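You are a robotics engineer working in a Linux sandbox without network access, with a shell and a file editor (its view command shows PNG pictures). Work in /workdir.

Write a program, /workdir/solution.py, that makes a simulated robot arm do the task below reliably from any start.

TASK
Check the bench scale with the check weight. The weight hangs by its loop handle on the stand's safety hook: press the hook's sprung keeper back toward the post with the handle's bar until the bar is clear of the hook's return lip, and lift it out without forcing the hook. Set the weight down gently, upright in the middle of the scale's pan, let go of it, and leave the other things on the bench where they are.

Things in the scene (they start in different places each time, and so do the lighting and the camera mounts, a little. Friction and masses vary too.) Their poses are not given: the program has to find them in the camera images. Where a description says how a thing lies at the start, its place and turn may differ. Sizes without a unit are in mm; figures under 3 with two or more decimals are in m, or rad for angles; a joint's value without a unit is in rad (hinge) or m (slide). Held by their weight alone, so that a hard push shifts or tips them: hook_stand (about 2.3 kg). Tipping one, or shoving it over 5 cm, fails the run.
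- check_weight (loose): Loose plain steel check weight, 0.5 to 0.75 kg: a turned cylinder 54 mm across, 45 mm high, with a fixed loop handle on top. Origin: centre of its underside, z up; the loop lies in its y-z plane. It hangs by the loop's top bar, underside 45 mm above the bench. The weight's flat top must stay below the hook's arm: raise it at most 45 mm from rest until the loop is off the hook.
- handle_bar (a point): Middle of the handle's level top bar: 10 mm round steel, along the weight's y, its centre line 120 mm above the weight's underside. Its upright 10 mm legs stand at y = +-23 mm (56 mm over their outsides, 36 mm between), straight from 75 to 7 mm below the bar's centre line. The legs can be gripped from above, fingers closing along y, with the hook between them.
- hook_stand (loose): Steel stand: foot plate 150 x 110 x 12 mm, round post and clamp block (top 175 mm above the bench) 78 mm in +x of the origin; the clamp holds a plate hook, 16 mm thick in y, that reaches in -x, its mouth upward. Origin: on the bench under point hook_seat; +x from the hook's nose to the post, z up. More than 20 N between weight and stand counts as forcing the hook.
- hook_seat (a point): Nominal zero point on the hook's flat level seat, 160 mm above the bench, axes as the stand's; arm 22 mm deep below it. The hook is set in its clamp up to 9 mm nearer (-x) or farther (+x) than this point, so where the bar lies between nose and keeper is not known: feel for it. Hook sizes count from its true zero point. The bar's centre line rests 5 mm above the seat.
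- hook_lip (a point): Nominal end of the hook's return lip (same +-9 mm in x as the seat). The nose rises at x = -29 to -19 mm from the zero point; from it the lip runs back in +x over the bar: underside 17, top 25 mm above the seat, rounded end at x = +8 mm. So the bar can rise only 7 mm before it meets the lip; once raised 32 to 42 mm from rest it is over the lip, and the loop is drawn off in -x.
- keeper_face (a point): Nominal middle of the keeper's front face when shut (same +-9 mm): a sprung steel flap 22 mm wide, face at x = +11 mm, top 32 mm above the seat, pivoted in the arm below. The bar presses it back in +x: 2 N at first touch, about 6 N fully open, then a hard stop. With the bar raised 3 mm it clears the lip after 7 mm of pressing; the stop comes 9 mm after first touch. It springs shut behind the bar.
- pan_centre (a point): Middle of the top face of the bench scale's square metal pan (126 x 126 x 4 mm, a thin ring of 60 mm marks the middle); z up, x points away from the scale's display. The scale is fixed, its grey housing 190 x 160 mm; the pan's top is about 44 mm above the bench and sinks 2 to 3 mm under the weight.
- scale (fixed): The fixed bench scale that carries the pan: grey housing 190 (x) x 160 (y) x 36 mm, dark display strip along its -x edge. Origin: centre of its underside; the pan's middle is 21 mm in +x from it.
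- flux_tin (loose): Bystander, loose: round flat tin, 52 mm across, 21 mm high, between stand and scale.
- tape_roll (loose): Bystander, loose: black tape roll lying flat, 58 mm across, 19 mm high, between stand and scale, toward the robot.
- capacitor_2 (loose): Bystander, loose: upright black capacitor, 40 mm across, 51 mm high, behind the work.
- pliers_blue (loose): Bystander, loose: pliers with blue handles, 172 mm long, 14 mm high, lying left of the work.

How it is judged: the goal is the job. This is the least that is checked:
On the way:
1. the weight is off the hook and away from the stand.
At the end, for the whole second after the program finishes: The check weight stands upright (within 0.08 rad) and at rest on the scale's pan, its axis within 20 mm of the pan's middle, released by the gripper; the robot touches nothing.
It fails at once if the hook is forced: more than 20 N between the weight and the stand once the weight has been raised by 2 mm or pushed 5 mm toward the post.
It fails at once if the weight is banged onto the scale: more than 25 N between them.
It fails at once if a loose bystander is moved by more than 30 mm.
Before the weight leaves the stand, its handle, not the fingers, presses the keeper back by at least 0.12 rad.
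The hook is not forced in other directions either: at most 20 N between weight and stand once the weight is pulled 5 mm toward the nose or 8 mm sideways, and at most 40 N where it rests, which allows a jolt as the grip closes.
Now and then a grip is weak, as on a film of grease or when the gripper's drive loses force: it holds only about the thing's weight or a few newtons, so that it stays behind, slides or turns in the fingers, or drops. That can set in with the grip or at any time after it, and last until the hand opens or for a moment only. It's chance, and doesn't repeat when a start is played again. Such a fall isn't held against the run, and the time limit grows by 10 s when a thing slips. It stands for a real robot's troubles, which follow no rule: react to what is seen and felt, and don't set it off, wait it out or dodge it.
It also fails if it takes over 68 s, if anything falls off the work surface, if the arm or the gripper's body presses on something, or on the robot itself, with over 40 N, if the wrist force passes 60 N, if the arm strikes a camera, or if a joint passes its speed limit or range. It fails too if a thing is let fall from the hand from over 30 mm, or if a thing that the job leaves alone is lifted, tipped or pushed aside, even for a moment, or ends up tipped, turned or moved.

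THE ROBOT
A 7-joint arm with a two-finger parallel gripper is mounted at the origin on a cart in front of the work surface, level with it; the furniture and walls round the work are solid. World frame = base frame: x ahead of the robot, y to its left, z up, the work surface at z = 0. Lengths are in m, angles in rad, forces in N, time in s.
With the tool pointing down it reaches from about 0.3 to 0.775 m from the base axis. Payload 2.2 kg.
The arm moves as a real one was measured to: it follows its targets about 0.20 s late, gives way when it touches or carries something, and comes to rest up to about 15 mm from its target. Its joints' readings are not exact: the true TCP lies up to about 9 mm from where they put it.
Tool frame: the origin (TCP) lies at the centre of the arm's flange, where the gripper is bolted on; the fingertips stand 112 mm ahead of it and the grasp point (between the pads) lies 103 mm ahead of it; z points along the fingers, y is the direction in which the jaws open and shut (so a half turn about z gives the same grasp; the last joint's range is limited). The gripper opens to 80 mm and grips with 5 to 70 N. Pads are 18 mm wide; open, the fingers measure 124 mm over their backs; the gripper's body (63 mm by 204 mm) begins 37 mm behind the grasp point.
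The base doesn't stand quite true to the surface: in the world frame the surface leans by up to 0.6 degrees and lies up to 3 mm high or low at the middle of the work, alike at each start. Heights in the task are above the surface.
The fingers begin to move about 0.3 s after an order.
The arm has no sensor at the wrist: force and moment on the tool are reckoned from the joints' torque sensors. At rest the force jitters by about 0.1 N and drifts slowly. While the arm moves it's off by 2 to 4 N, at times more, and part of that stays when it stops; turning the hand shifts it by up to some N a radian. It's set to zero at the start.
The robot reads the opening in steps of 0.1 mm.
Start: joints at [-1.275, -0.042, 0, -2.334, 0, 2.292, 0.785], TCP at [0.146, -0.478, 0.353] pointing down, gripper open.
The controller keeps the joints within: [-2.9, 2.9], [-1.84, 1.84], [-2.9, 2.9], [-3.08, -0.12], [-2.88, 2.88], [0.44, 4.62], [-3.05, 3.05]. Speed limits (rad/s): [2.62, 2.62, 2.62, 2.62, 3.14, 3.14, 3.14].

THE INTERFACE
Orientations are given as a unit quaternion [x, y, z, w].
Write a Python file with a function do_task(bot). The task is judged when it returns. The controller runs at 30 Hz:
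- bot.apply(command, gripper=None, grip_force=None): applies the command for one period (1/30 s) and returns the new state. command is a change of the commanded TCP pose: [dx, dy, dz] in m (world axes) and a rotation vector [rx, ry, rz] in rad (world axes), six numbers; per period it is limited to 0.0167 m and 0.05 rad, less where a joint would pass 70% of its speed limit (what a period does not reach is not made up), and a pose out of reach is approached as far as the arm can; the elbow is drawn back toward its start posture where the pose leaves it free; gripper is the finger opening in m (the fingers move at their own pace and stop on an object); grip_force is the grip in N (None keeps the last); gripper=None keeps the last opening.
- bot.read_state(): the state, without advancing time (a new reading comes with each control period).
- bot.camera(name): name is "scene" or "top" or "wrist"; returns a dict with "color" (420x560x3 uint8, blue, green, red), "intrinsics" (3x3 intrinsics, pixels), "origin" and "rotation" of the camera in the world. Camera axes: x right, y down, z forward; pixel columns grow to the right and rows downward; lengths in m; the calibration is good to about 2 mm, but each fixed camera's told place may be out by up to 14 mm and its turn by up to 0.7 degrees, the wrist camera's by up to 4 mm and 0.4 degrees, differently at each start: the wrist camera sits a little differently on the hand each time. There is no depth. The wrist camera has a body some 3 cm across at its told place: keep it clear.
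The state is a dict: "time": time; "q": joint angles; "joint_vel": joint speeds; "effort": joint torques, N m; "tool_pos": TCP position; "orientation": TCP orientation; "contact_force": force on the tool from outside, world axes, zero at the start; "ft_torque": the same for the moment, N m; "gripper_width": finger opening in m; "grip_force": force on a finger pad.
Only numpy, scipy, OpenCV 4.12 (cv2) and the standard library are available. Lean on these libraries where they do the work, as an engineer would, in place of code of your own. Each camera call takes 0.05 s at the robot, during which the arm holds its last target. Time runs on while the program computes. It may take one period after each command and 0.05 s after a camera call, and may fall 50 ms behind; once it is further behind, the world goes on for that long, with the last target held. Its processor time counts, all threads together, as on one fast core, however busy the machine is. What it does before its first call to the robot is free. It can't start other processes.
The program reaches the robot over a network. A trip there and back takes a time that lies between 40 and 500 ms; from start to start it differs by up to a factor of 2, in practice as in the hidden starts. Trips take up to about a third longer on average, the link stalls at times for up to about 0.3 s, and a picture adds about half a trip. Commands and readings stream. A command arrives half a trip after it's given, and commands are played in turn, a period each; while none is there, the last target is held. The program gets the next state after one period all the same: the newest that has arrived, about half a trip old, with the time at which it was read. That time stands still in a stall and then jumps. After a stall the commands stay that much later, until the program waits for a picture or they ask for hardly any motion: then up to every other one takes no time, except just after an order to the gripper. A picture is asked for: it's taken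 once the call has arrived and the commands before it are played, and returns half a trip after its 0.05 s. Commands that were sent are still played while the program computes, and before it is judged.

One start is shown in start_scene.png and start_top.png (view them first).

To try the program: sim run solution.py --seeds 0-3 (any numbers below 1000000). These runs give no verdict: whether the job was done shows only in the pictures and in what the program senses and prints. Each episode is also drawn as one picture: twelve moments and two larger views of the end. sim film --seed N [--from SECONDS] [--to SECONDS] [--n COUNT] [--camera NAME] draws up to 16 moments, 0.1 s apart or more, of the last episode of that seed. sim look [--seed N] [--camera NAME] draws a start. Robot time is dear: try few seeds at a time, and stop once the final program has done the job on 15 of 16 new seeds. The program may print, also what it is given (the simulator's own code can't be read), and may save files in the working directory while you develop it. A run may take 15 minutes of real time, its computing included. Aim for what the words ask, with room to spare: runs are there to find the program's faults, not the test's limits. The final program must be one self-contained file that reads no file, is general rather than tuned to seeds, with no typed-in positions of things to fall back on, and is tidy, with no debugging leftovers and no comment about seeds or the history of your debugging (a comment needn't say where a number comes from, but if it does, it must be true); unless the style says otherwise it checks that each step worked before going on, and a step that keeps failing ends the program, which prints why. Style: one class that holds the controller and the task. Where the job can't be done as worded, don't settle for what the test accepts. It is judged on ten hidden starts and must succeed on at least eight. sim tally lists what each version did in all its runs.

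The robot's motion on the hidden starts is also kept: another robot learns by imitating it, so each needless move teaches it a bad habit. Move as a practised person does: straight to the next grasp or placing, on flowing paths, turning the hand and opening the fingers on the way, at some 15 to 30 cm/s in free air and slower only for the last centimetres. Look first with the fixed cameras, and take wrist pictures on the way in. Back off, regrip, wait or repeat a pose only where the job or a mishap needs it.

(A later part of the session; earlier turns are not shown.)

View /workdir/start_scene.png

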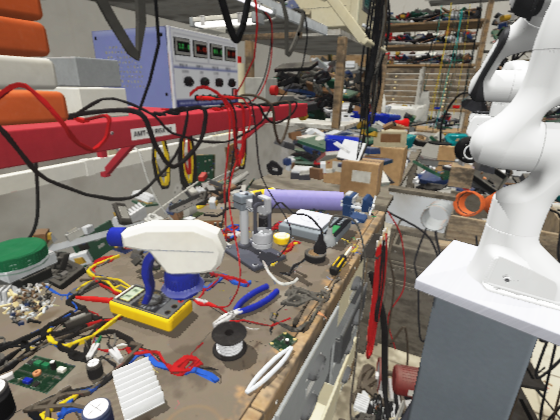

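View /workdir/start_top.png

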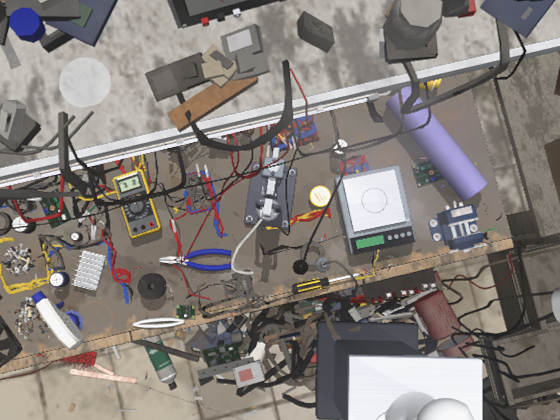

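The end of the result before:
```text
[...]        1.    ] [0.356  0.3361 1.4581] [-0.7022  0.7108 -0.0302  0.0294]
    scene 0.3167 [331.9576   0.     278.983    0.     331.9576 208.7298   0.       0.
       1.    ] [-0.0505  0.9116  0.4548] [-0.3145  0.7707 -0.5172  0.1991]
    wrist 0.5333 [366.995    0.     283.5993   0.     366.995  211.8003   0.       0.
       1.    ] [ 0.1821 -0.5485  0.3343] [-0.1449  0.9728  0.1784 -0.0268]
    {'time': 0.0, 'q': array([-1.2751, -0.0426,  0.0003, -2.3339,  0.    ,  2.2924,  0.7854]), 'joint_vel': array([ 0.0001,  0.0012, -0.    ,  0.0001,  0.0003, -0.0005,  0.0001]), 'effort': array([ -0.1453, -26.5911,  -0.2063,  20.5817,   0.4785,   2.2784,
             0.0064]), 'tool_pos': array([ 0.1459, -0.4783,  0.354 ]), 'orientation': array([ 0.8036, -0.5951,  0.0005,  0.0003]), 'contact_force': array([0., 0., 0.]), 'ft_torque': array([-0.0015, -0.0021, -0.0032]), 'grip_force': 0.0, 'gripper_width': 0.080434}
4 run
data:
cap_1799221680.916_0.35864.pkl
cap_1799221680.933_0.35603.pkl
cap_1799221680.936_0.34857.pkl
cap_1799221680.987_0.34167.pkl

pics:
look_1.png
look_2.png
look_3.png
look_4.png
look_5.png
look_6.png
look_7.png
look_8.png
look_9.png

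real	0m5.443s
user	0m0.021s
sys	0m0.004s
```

```bash
cd /workdir; cat > util.py <<'E'
import pickle,glob,numpy as np,cv2
from scipy.spatial.transform import Rotation as R
np.set_printoptions(precision=4,suppress=True,linewidth=160)
def back(c,uv,z):
    d=R.from_quat(c['rotation']).apply(np.linalg.inv(c['intrinsics'])@[uv[0],uv[1],1.]);o=np.array(c['origin'])
    return o+d*(z-o[2])/d[2]
def proj(c,P):
    p=R.from_quat(c['rotation']).inv().apply(np.array(P)-c['origin'])@np.array(c['intrinsics']).T
    return p[...,:2]/p[...,2:]
E
python3 -c "
from util import *
d=pickle.load(open(glob.glob('data/cap*0.35864*')[0],'rb'))
s=d['s'];T=R.from_quat(s['orientation']);w=d['wrist']
print(T.inv().apply(w['origin']-s['tool_pos']));print((T.inv()*R.from_quat(w['rotation'])).as_matrix())
f=lambda u,v,z:print(back(d['top'],(u/3+170-.33,v/3+100-.33),z))
f(243,428,.175);f(225,578,.185)
for p in[(198,408),(309,420),(181,569),(294,581)]:f(*p,.012)
f(656,307,.044)
cv2.imwrite('a.png',cv2.resize(d['top']['color'][210:310,210:300],None,fx=9,fy=9,interpolation=cv2.INTER_CUBIC))
"
```

View /workdir/a.png

```text
[ 0.0777 -0.0142  0.0198]
[[-0.0001 -0.9345 -0.356 ]
 [ 1.     -0.0002  0.0003]
 [-0.0003 -0.356   0.9345]]
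[0.4295 0.4148 0.175 ]
[0.3261 0.4265 0.185 ]
[0.4546 0.458  0.012 ]
[0.4448 0.3705 0.012 ]
[0.3286 0.4707 0.012 ]
[0.3191 0.3825 0.012 ]
[0.5297 0.1012 0.044 ]
```

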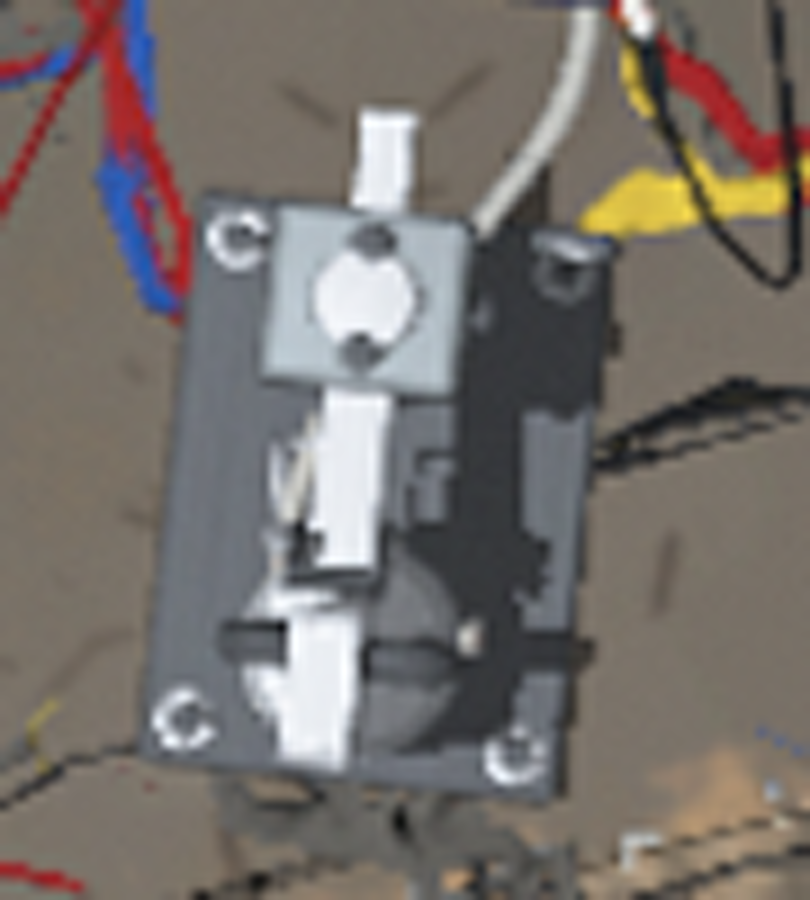

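```bash
cd /workdir; cat > ex1.py <<'E'
import pickle,time,numpy as np
from scipy.spatial.transform import Rotation as R
np.set_printoptions(precision=4,suppress=True)
def down(y): return R.from_euler('z',y)*R.from_euler('x',np.pi)
def do_task(bot):
    s=bot.read_state(); C=dict(p=s['tool_pos'].copy(),r=R.from_quat(s['orientation']),yaw=-1.275); log=[];pics=[]
    def step(p,r,**k):
        s=bot.apply(np.r_[p-C['p'],(r*C['r'].inv()).as_rotvec()],**k);C['p']=p;C['r']=r;log.append((p,r.as_quat(),s));return s
    def go(p,yaw,T):
        p0=C['p'];y0=C['yaw'];n=int(T*30);a=np.array([np.hypot(*p0[:2]),np.arctan2(p0[1],p0[0]),p0[2]]);b=np.array([np.hypot(*p[:2]),np.arctan2(p[1],p[0]),p[2]])
        for i in range(1,n+1):
            u=i/n;u=u*u*(3-2*u);c=a+(b-a)*u
            step(np.array([c[0]*np.cos(c[1]),c[0]*np.sin(c[1]),c[2]]),down(y0+(yaw-y0)*u))
        C['yaw']=yaw
    def hold(T,**k):
        for i in range(int(T*30)): s=step(C['p'],C['r'],**k)
        print(s['time'],s['tool_pos']-C['p'],(R.from_quat(s['orientation'])*C['r'].inv()).as_rotvec(),s['contact_force'],s['q'])
    def pic():
        c=bot.camera('wrist');c['s']=log[-1][2];pics.append(c)
    O=np.array([.352,.4235,0]);y=-.11
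    go(np.array([.53,.10,.36]),-.3,3.5);hold(.8);pic()
    go(O+[0,0,.40],y,2.2);hold(.8);pic()
    go(O+[0,0,.33],y,.8);hold(.8);pic()
    go(O+[0,0,.295],y,.8);hold(.8);pic()
    go(O+[0,0,.38],y,.8)
    go(O+[0,0,.40],y+np.pi,3.5);hold(.8);pic()
    go(O+[0,0,.33],y+np.pi,.8);hold(.8);pic()
    go(O+[0,0,.295],y+np.pi,.8);hold(.8);pic()
    pickle.dump((log,pics),open('/workdir/data/ex1.pkl','wb'))
E
sim run ex1.py --seeds 0; python3 -c "
from util import *
log,p=pickle.load(open('data/ex1.pkl','rb'))
I=[cv2.resize(c['color'],None,fx=1.2,fy=1.2,interpolation=cv2.INTER_CUBIC) for c in p]
cv2.imwrite('a.png',np.vstack([np.hstack(I[1:4]),np.hstack(I[4:7])]));cv2.imwrite('b.png',I[0])"; ls pics
```

View /workdir/a.png

View /workdir/b.png

```text
seed 0: ran (21.36 s)
  peaks (forces smoothed over 0.04 s; joint_speed as a share of its limit): {'wrist_N': 0.97, 'joint_speed': 0.43}
  printed:
    4.275 [-0.0054 -0.0018 -0.0016] [ 0.0149 -0.009   0.0053] [-7.1536 -1.0986 -0.3934] [-0.1577  0.0451  0.3439 -2.2184 -0.0029  2.2724  1.2678]
    7.4583 [ 0.0009 -0.0023 -0.0066] [0.0113 0.0052 0.0093] [-8.0392 -2.1108 -0.5289] [ 0.5667  0.0451  0.3087 -2.1182 -0.0029  2.1665  1.7628]
    9.2083 [ 0.0016 -0.0017 -0.0009] [-0.0018  0.0261  0.0081] [-8.4597 -3.4053  1.0829] [ 0.6976  0.1384  0.1772 -2.1721 -0.0074  2.2902  1.7656]
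    11.0 [ 0.0016 -0.0018  0.0007] [-0.0041  0.0218  0.0072] [-7.6802 -2.103   0.9458] [ 0.7733  0.1924  0.1005 -2.1957 -0.0074  2.3699  1.7656]
    16.3167 [ 0.0011  0.0001 -0.0073] [ 0.0055 -0.0087 -0.0138] [ 4.382  -9.6938 -2.2404] [ 0.8171  0.0486  0.0598 -2.1141 -0.0074  2.1725 -1.3515]
    18.1167 [ 0.0009 -0.0003 -0.0002] [-0.0096  0.0076 -0.0137] [  3.0376 -10.7708  -1.0342] [ 0.8371  0.1361  0.0392 -2.172  -0.0074  2.2958 -1.3516]
    19.8833 [ 0.0009 -0.0005  0.0014] [-0.0086  0.0073 -0.0138] [  3.843  -10.3707   0.3175] [ 0.8482  0.191   0.0277 -2.1961 -0.0074  2.3757 -1.3516]
seed 0 drawn, picture: /workdir/pics/film_5_0.png
1 run
film_5_0.png
look_1.png
look_2.png
look_3.png
look_4.png
look_5.png
look_6.png
look_7.png
look_8.png
look_9.png
```

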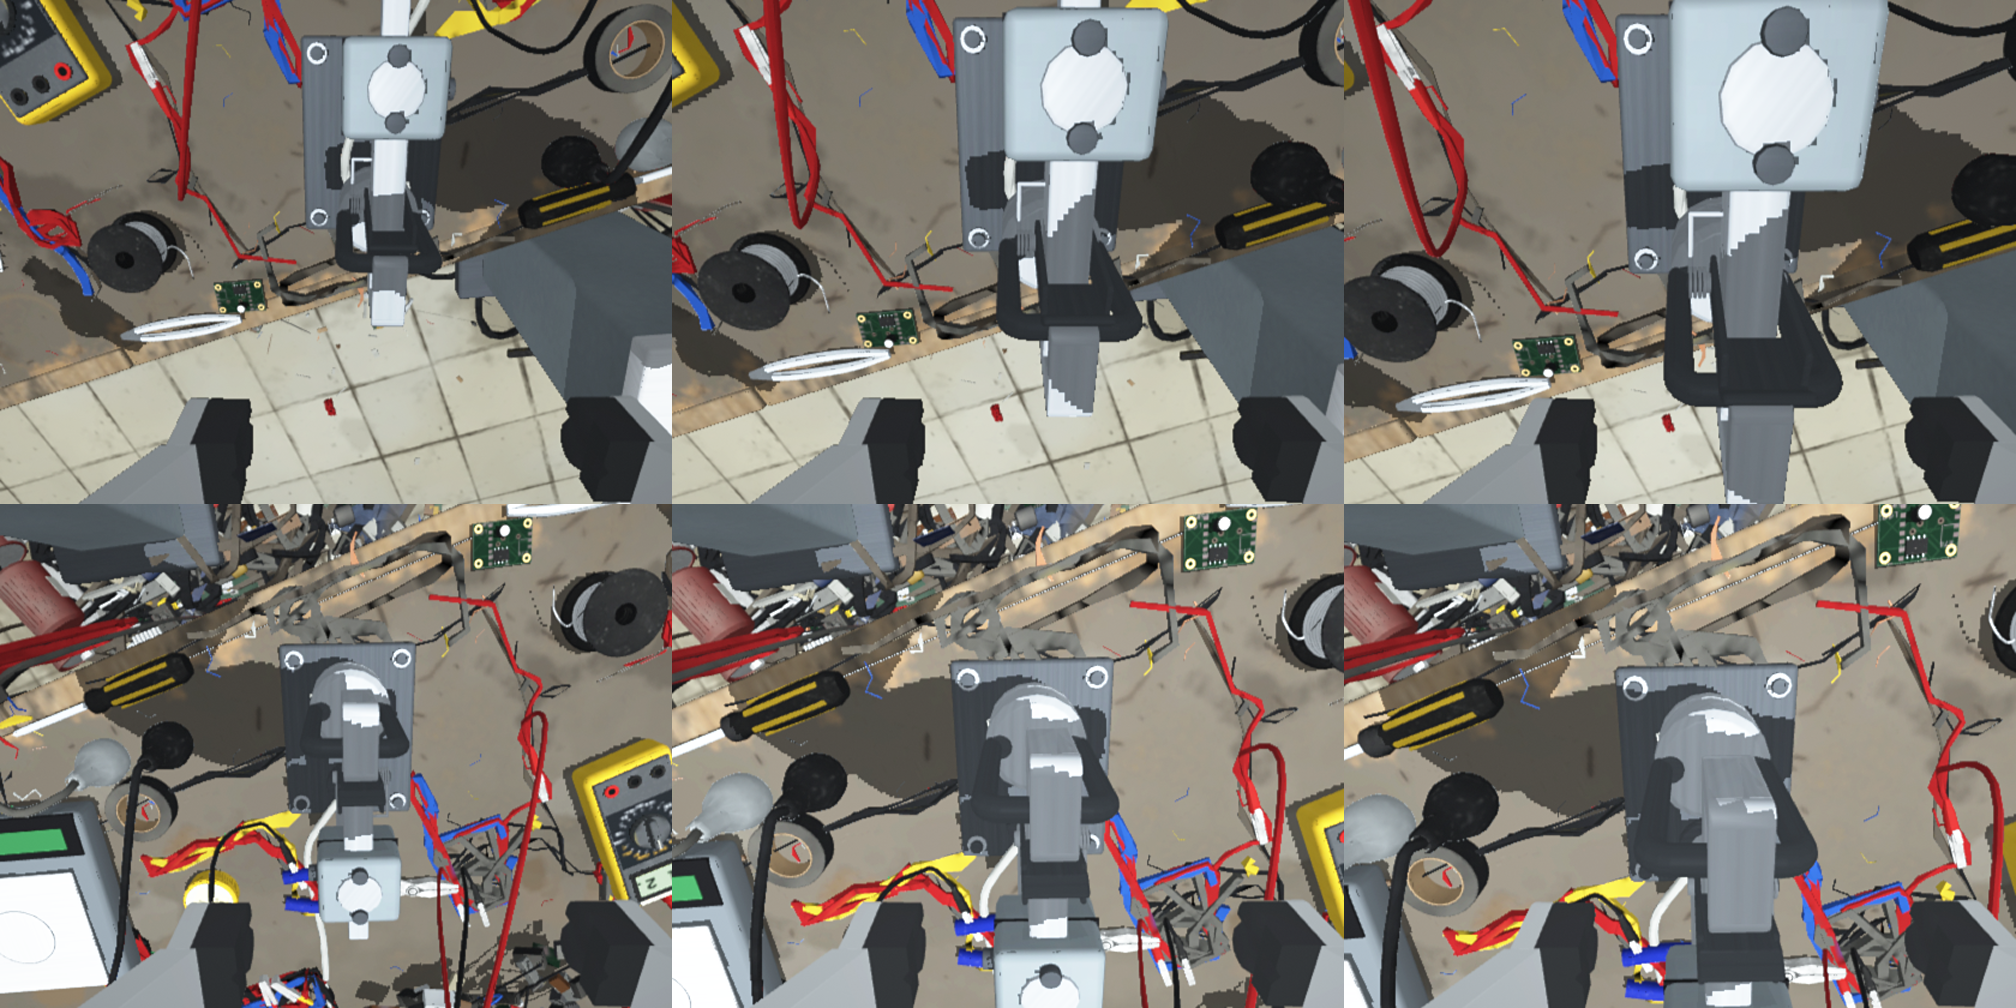

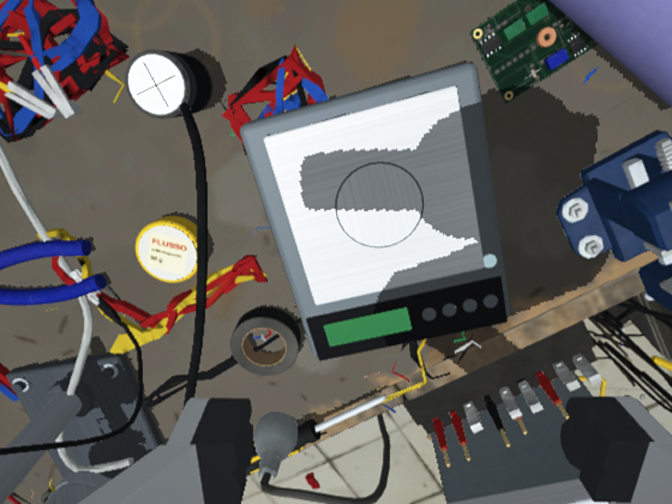

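```bash
cd /workdir; python3 -c "import matplotlib; print(matplotlib.__version__)"; cat >> util.py <<'E'
def plot(fn,t,panels,W=1600,H=230):
    out=[]
    for name,Y in panels:
        Y=np.array(Y,float).reshape(len(t),-1);im=np.full((H,W,3),255,np.uint8);lo,hi=Y.min(),Y.max()+1e-9
        fx=lambda x:60+(x-t[0])/(t[-1]-t[0])*(W-70);fy=lambda y:H-15-(y-lo)/(hi-lo)*(H-30)
        st=10**np.floor(np.log10((hi-lo)/2));st*= 2 if (hi-lo)/st>10 else 1
        for y in np.arange(np.ceil(lo/st)*st,hi,st): cv2.line(im,(60,int(fy(y))),(W,int(fy(y))),(225,)*3);cv2.putText(im,f'{y:.4g}' if abs(y)>1e-9 else '0',(2,int(fy(y))+4),0,.4,(0,0,0))
        for x in range(int(t[0])+1,int(t[-1])+1): cv2.line(im,(int(fx(x)),0),(int(fx(x)),H),(225,)*3);cv2.putText(im,str(x),(int(fx(x)),H-2),0,.4,(0,0,0))
        for k in range(Y.shape[1]): cv2.polylines(im,[np.int32(np.c_[fx(np.array(t)),fy(Y[:,k])]*16)],0,[(0,0,220),(0,160,0),(220,0,0),(0,150,255),(150,150,0),(200,0,200),(0,0,0)][k],1,cv2.LINE_AA,4)
        cv2.putText(im,name,(70,14),0,.5,(0,0,0));out.append(im)
    cv2.imwrite(fn,np.vstack(out))
E
python3 -c "
from util import *
log,p=pickle.load(open('data/ex1.pkl','rb'))
t=[l[2]['time'] for l in log];g=lambda k:np.array([l[2][k] for l in log]);c=np.array([l[0] for l in log])
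plot('a.png',t,[('pos',np.c_[g('tool_pos'),c]),('err',np.clip(g('tool_pos')-c,-.015,.015)*1e3),('rot',np.clip((R.from_quat(g('orientation'))*R.from_quat([l[1] for l in log]).inv()).as_rotvec(),-.04,.04)),('F',g('contact_force')),('M',g('ft_torque')),('qd',g('joint_vel'))])
for c in p:
  s=c['s'];T=R.from_quat(s['orientation']);print(T.inv().apply(c['origin']-s['tool_pos']),c.keys())
cv2.imwrite('b.png',np.hstack([cv2.resize(p[i]['color'],None,fx=1.8,fy=1.8,interpolation=cv2.INTER_CUBIC) for i in (3,6)]))
"
```

View /workdir/a.png

View /workdir/pics/film_5_0.png

```text
[ 0.0777 -0.0143  0.0198] dict_keys(['color', 'intrinsics', 'origin', 'rotation', 's'])
[ 0.0776 -0.0143  0.0198] dict_keys(['color', 'intrinsics', 'origin', 'rotation', 's'])
[ 0.0777 -0.0142  0.0198] dict_keys(['color', 'intrinsics', 'origin', 'rotation', 's'])
[ 0.0777 -0.0142  0.0198] dict_keys(['color', 'intrinsics', 'origin', 'rotation', 's'])
[ 0.0777 -0.0142  0.0198] dict_keys(['color', 'intrinsics', 'origin', 'rotation', 's'])
[ 0.0777 -0.0142  0.0198] dict_keys(['color', 'intrinsics', 'origin', 'rotation', 's'])
[ 0.0777 -0.0142  0.0198] dict_keys(['color', 'intrinsics', 'origin', 'rotation', 's'])
Traceback (most recent call last):
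  File "<string>", line 1, in <module>
    import matplotlib; print(matplotlib.__version__)
    ^^^^^^^^^^^^^^^^^
ModuleNotFoundError: No module named 'matplotlib'
```

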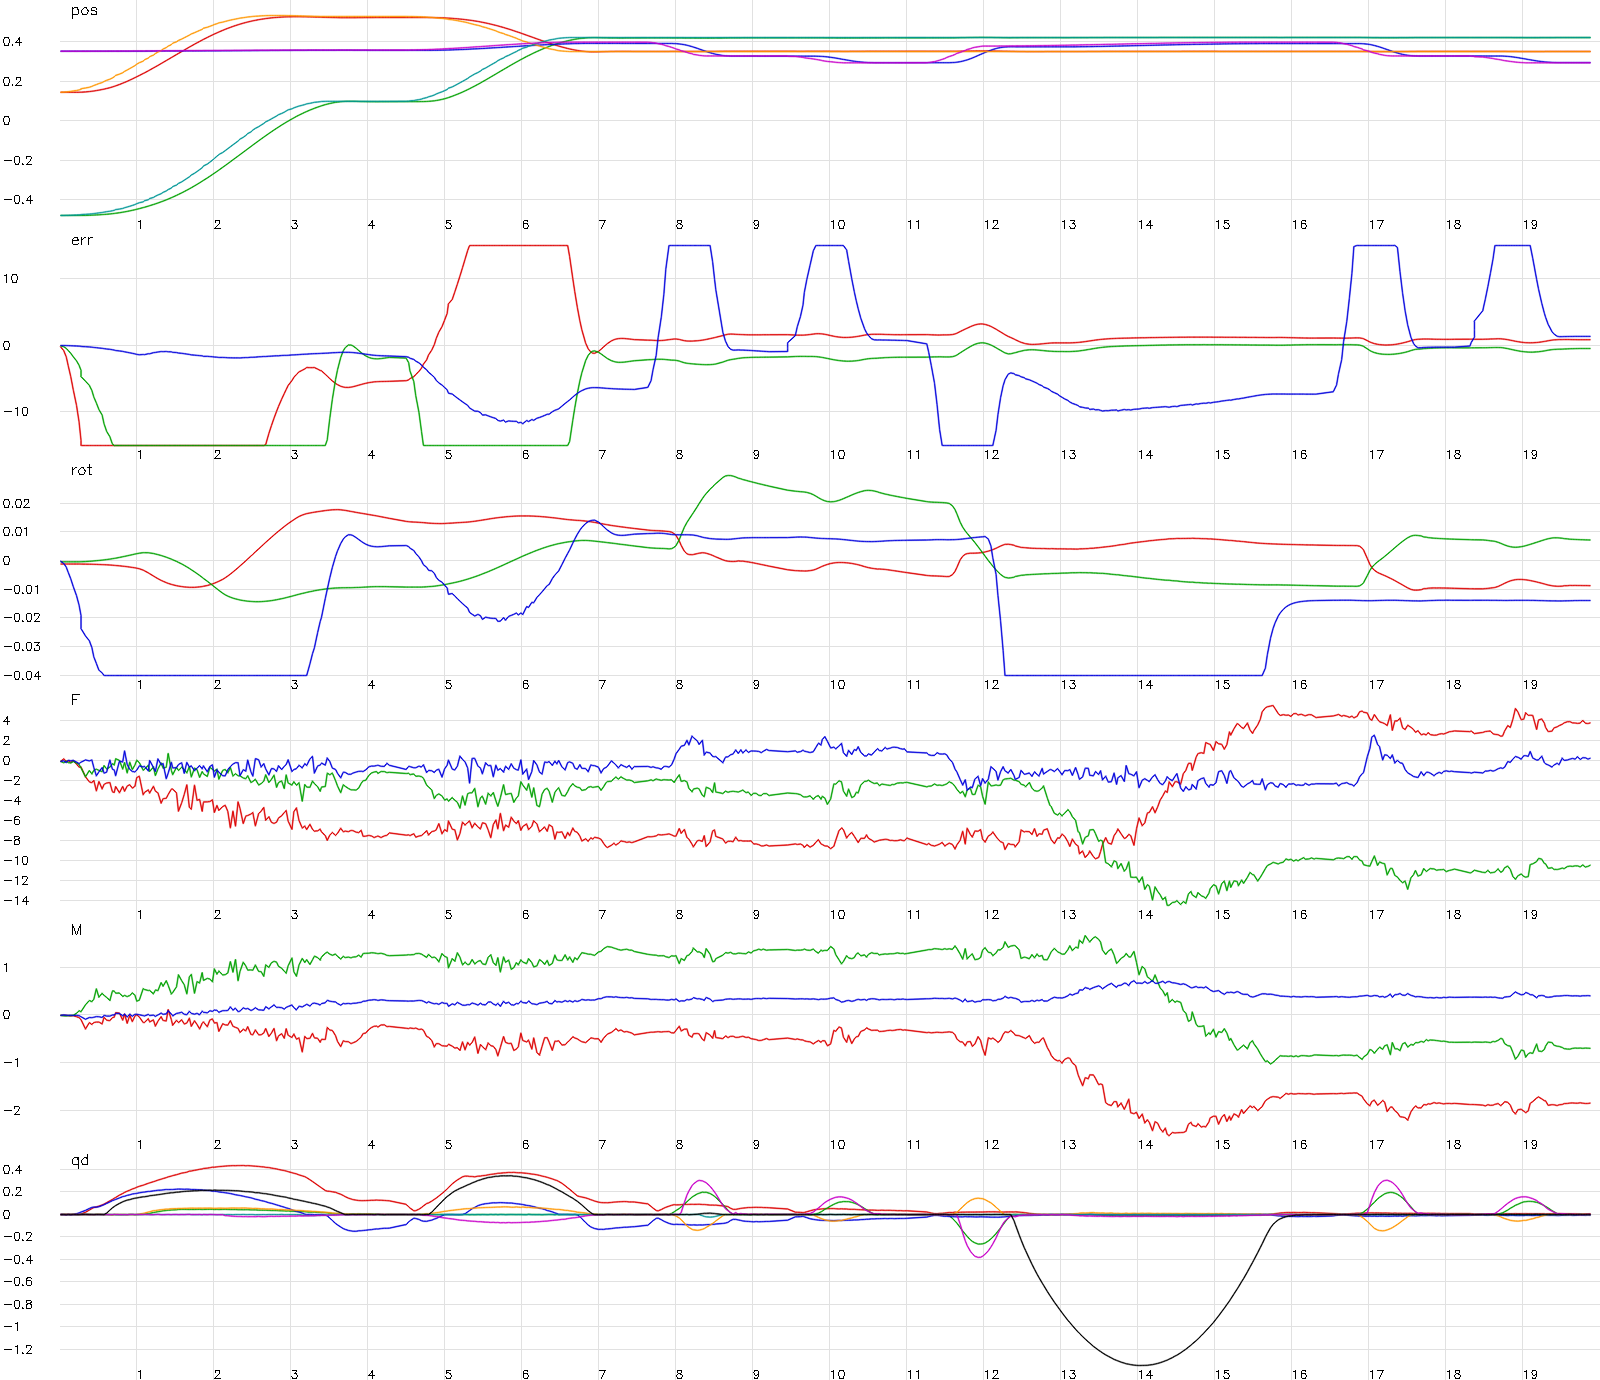

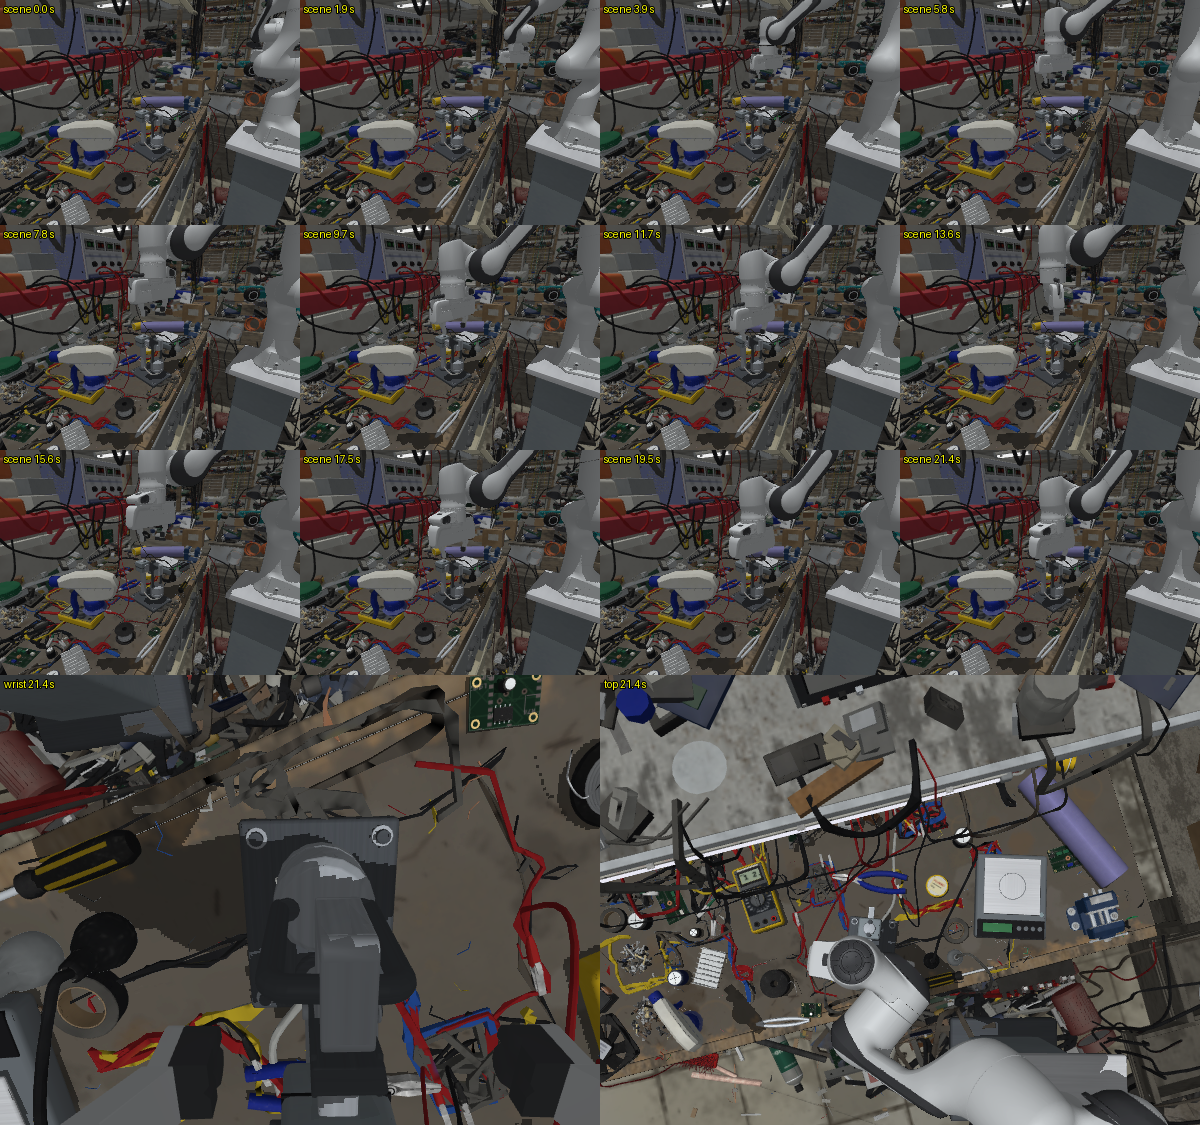

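```bash
cd /workdir; python3 -c "
from util import *
log,p=pickle.load(open('data/ex1.pkl','rb'))
def z(i,x0,x1,y0,y1,k=4):
  im=cv2.resize((255*(p[i]['color'][y0:y1,x0:x1]/255)**.7).astype(np.uint8),None,fx=k,fy=k,interpolation=cv2.INTER_CUBIC)
  for x in range(x0,x1,20): cv2.putText(im,str(x),((x-x0)*k,10),0,.4,(0,0,255));cv2.line(im,((x-x0)*k+k//2,0),((x-x0)*k+k//2,20),(0,0,255))
  for y in range(y0,y1,20): cv2.putText(im,str(y),(0,(y-y0)*k),0,.4,(0,0,255));cv2.line(im,(0,(y-y0)*k+k//2),(20,(y-y0)*k+k//2),(0,0,255))
  return im
cv2.imwrite('a.png',np.hstack([z(1,220,420,0,360),z(2,220,440,0,360)]))
cv2.imwrite('b.png',z(2,60,560,300,420))
"
```

View /workdir/a.png

View /workdir/b.png

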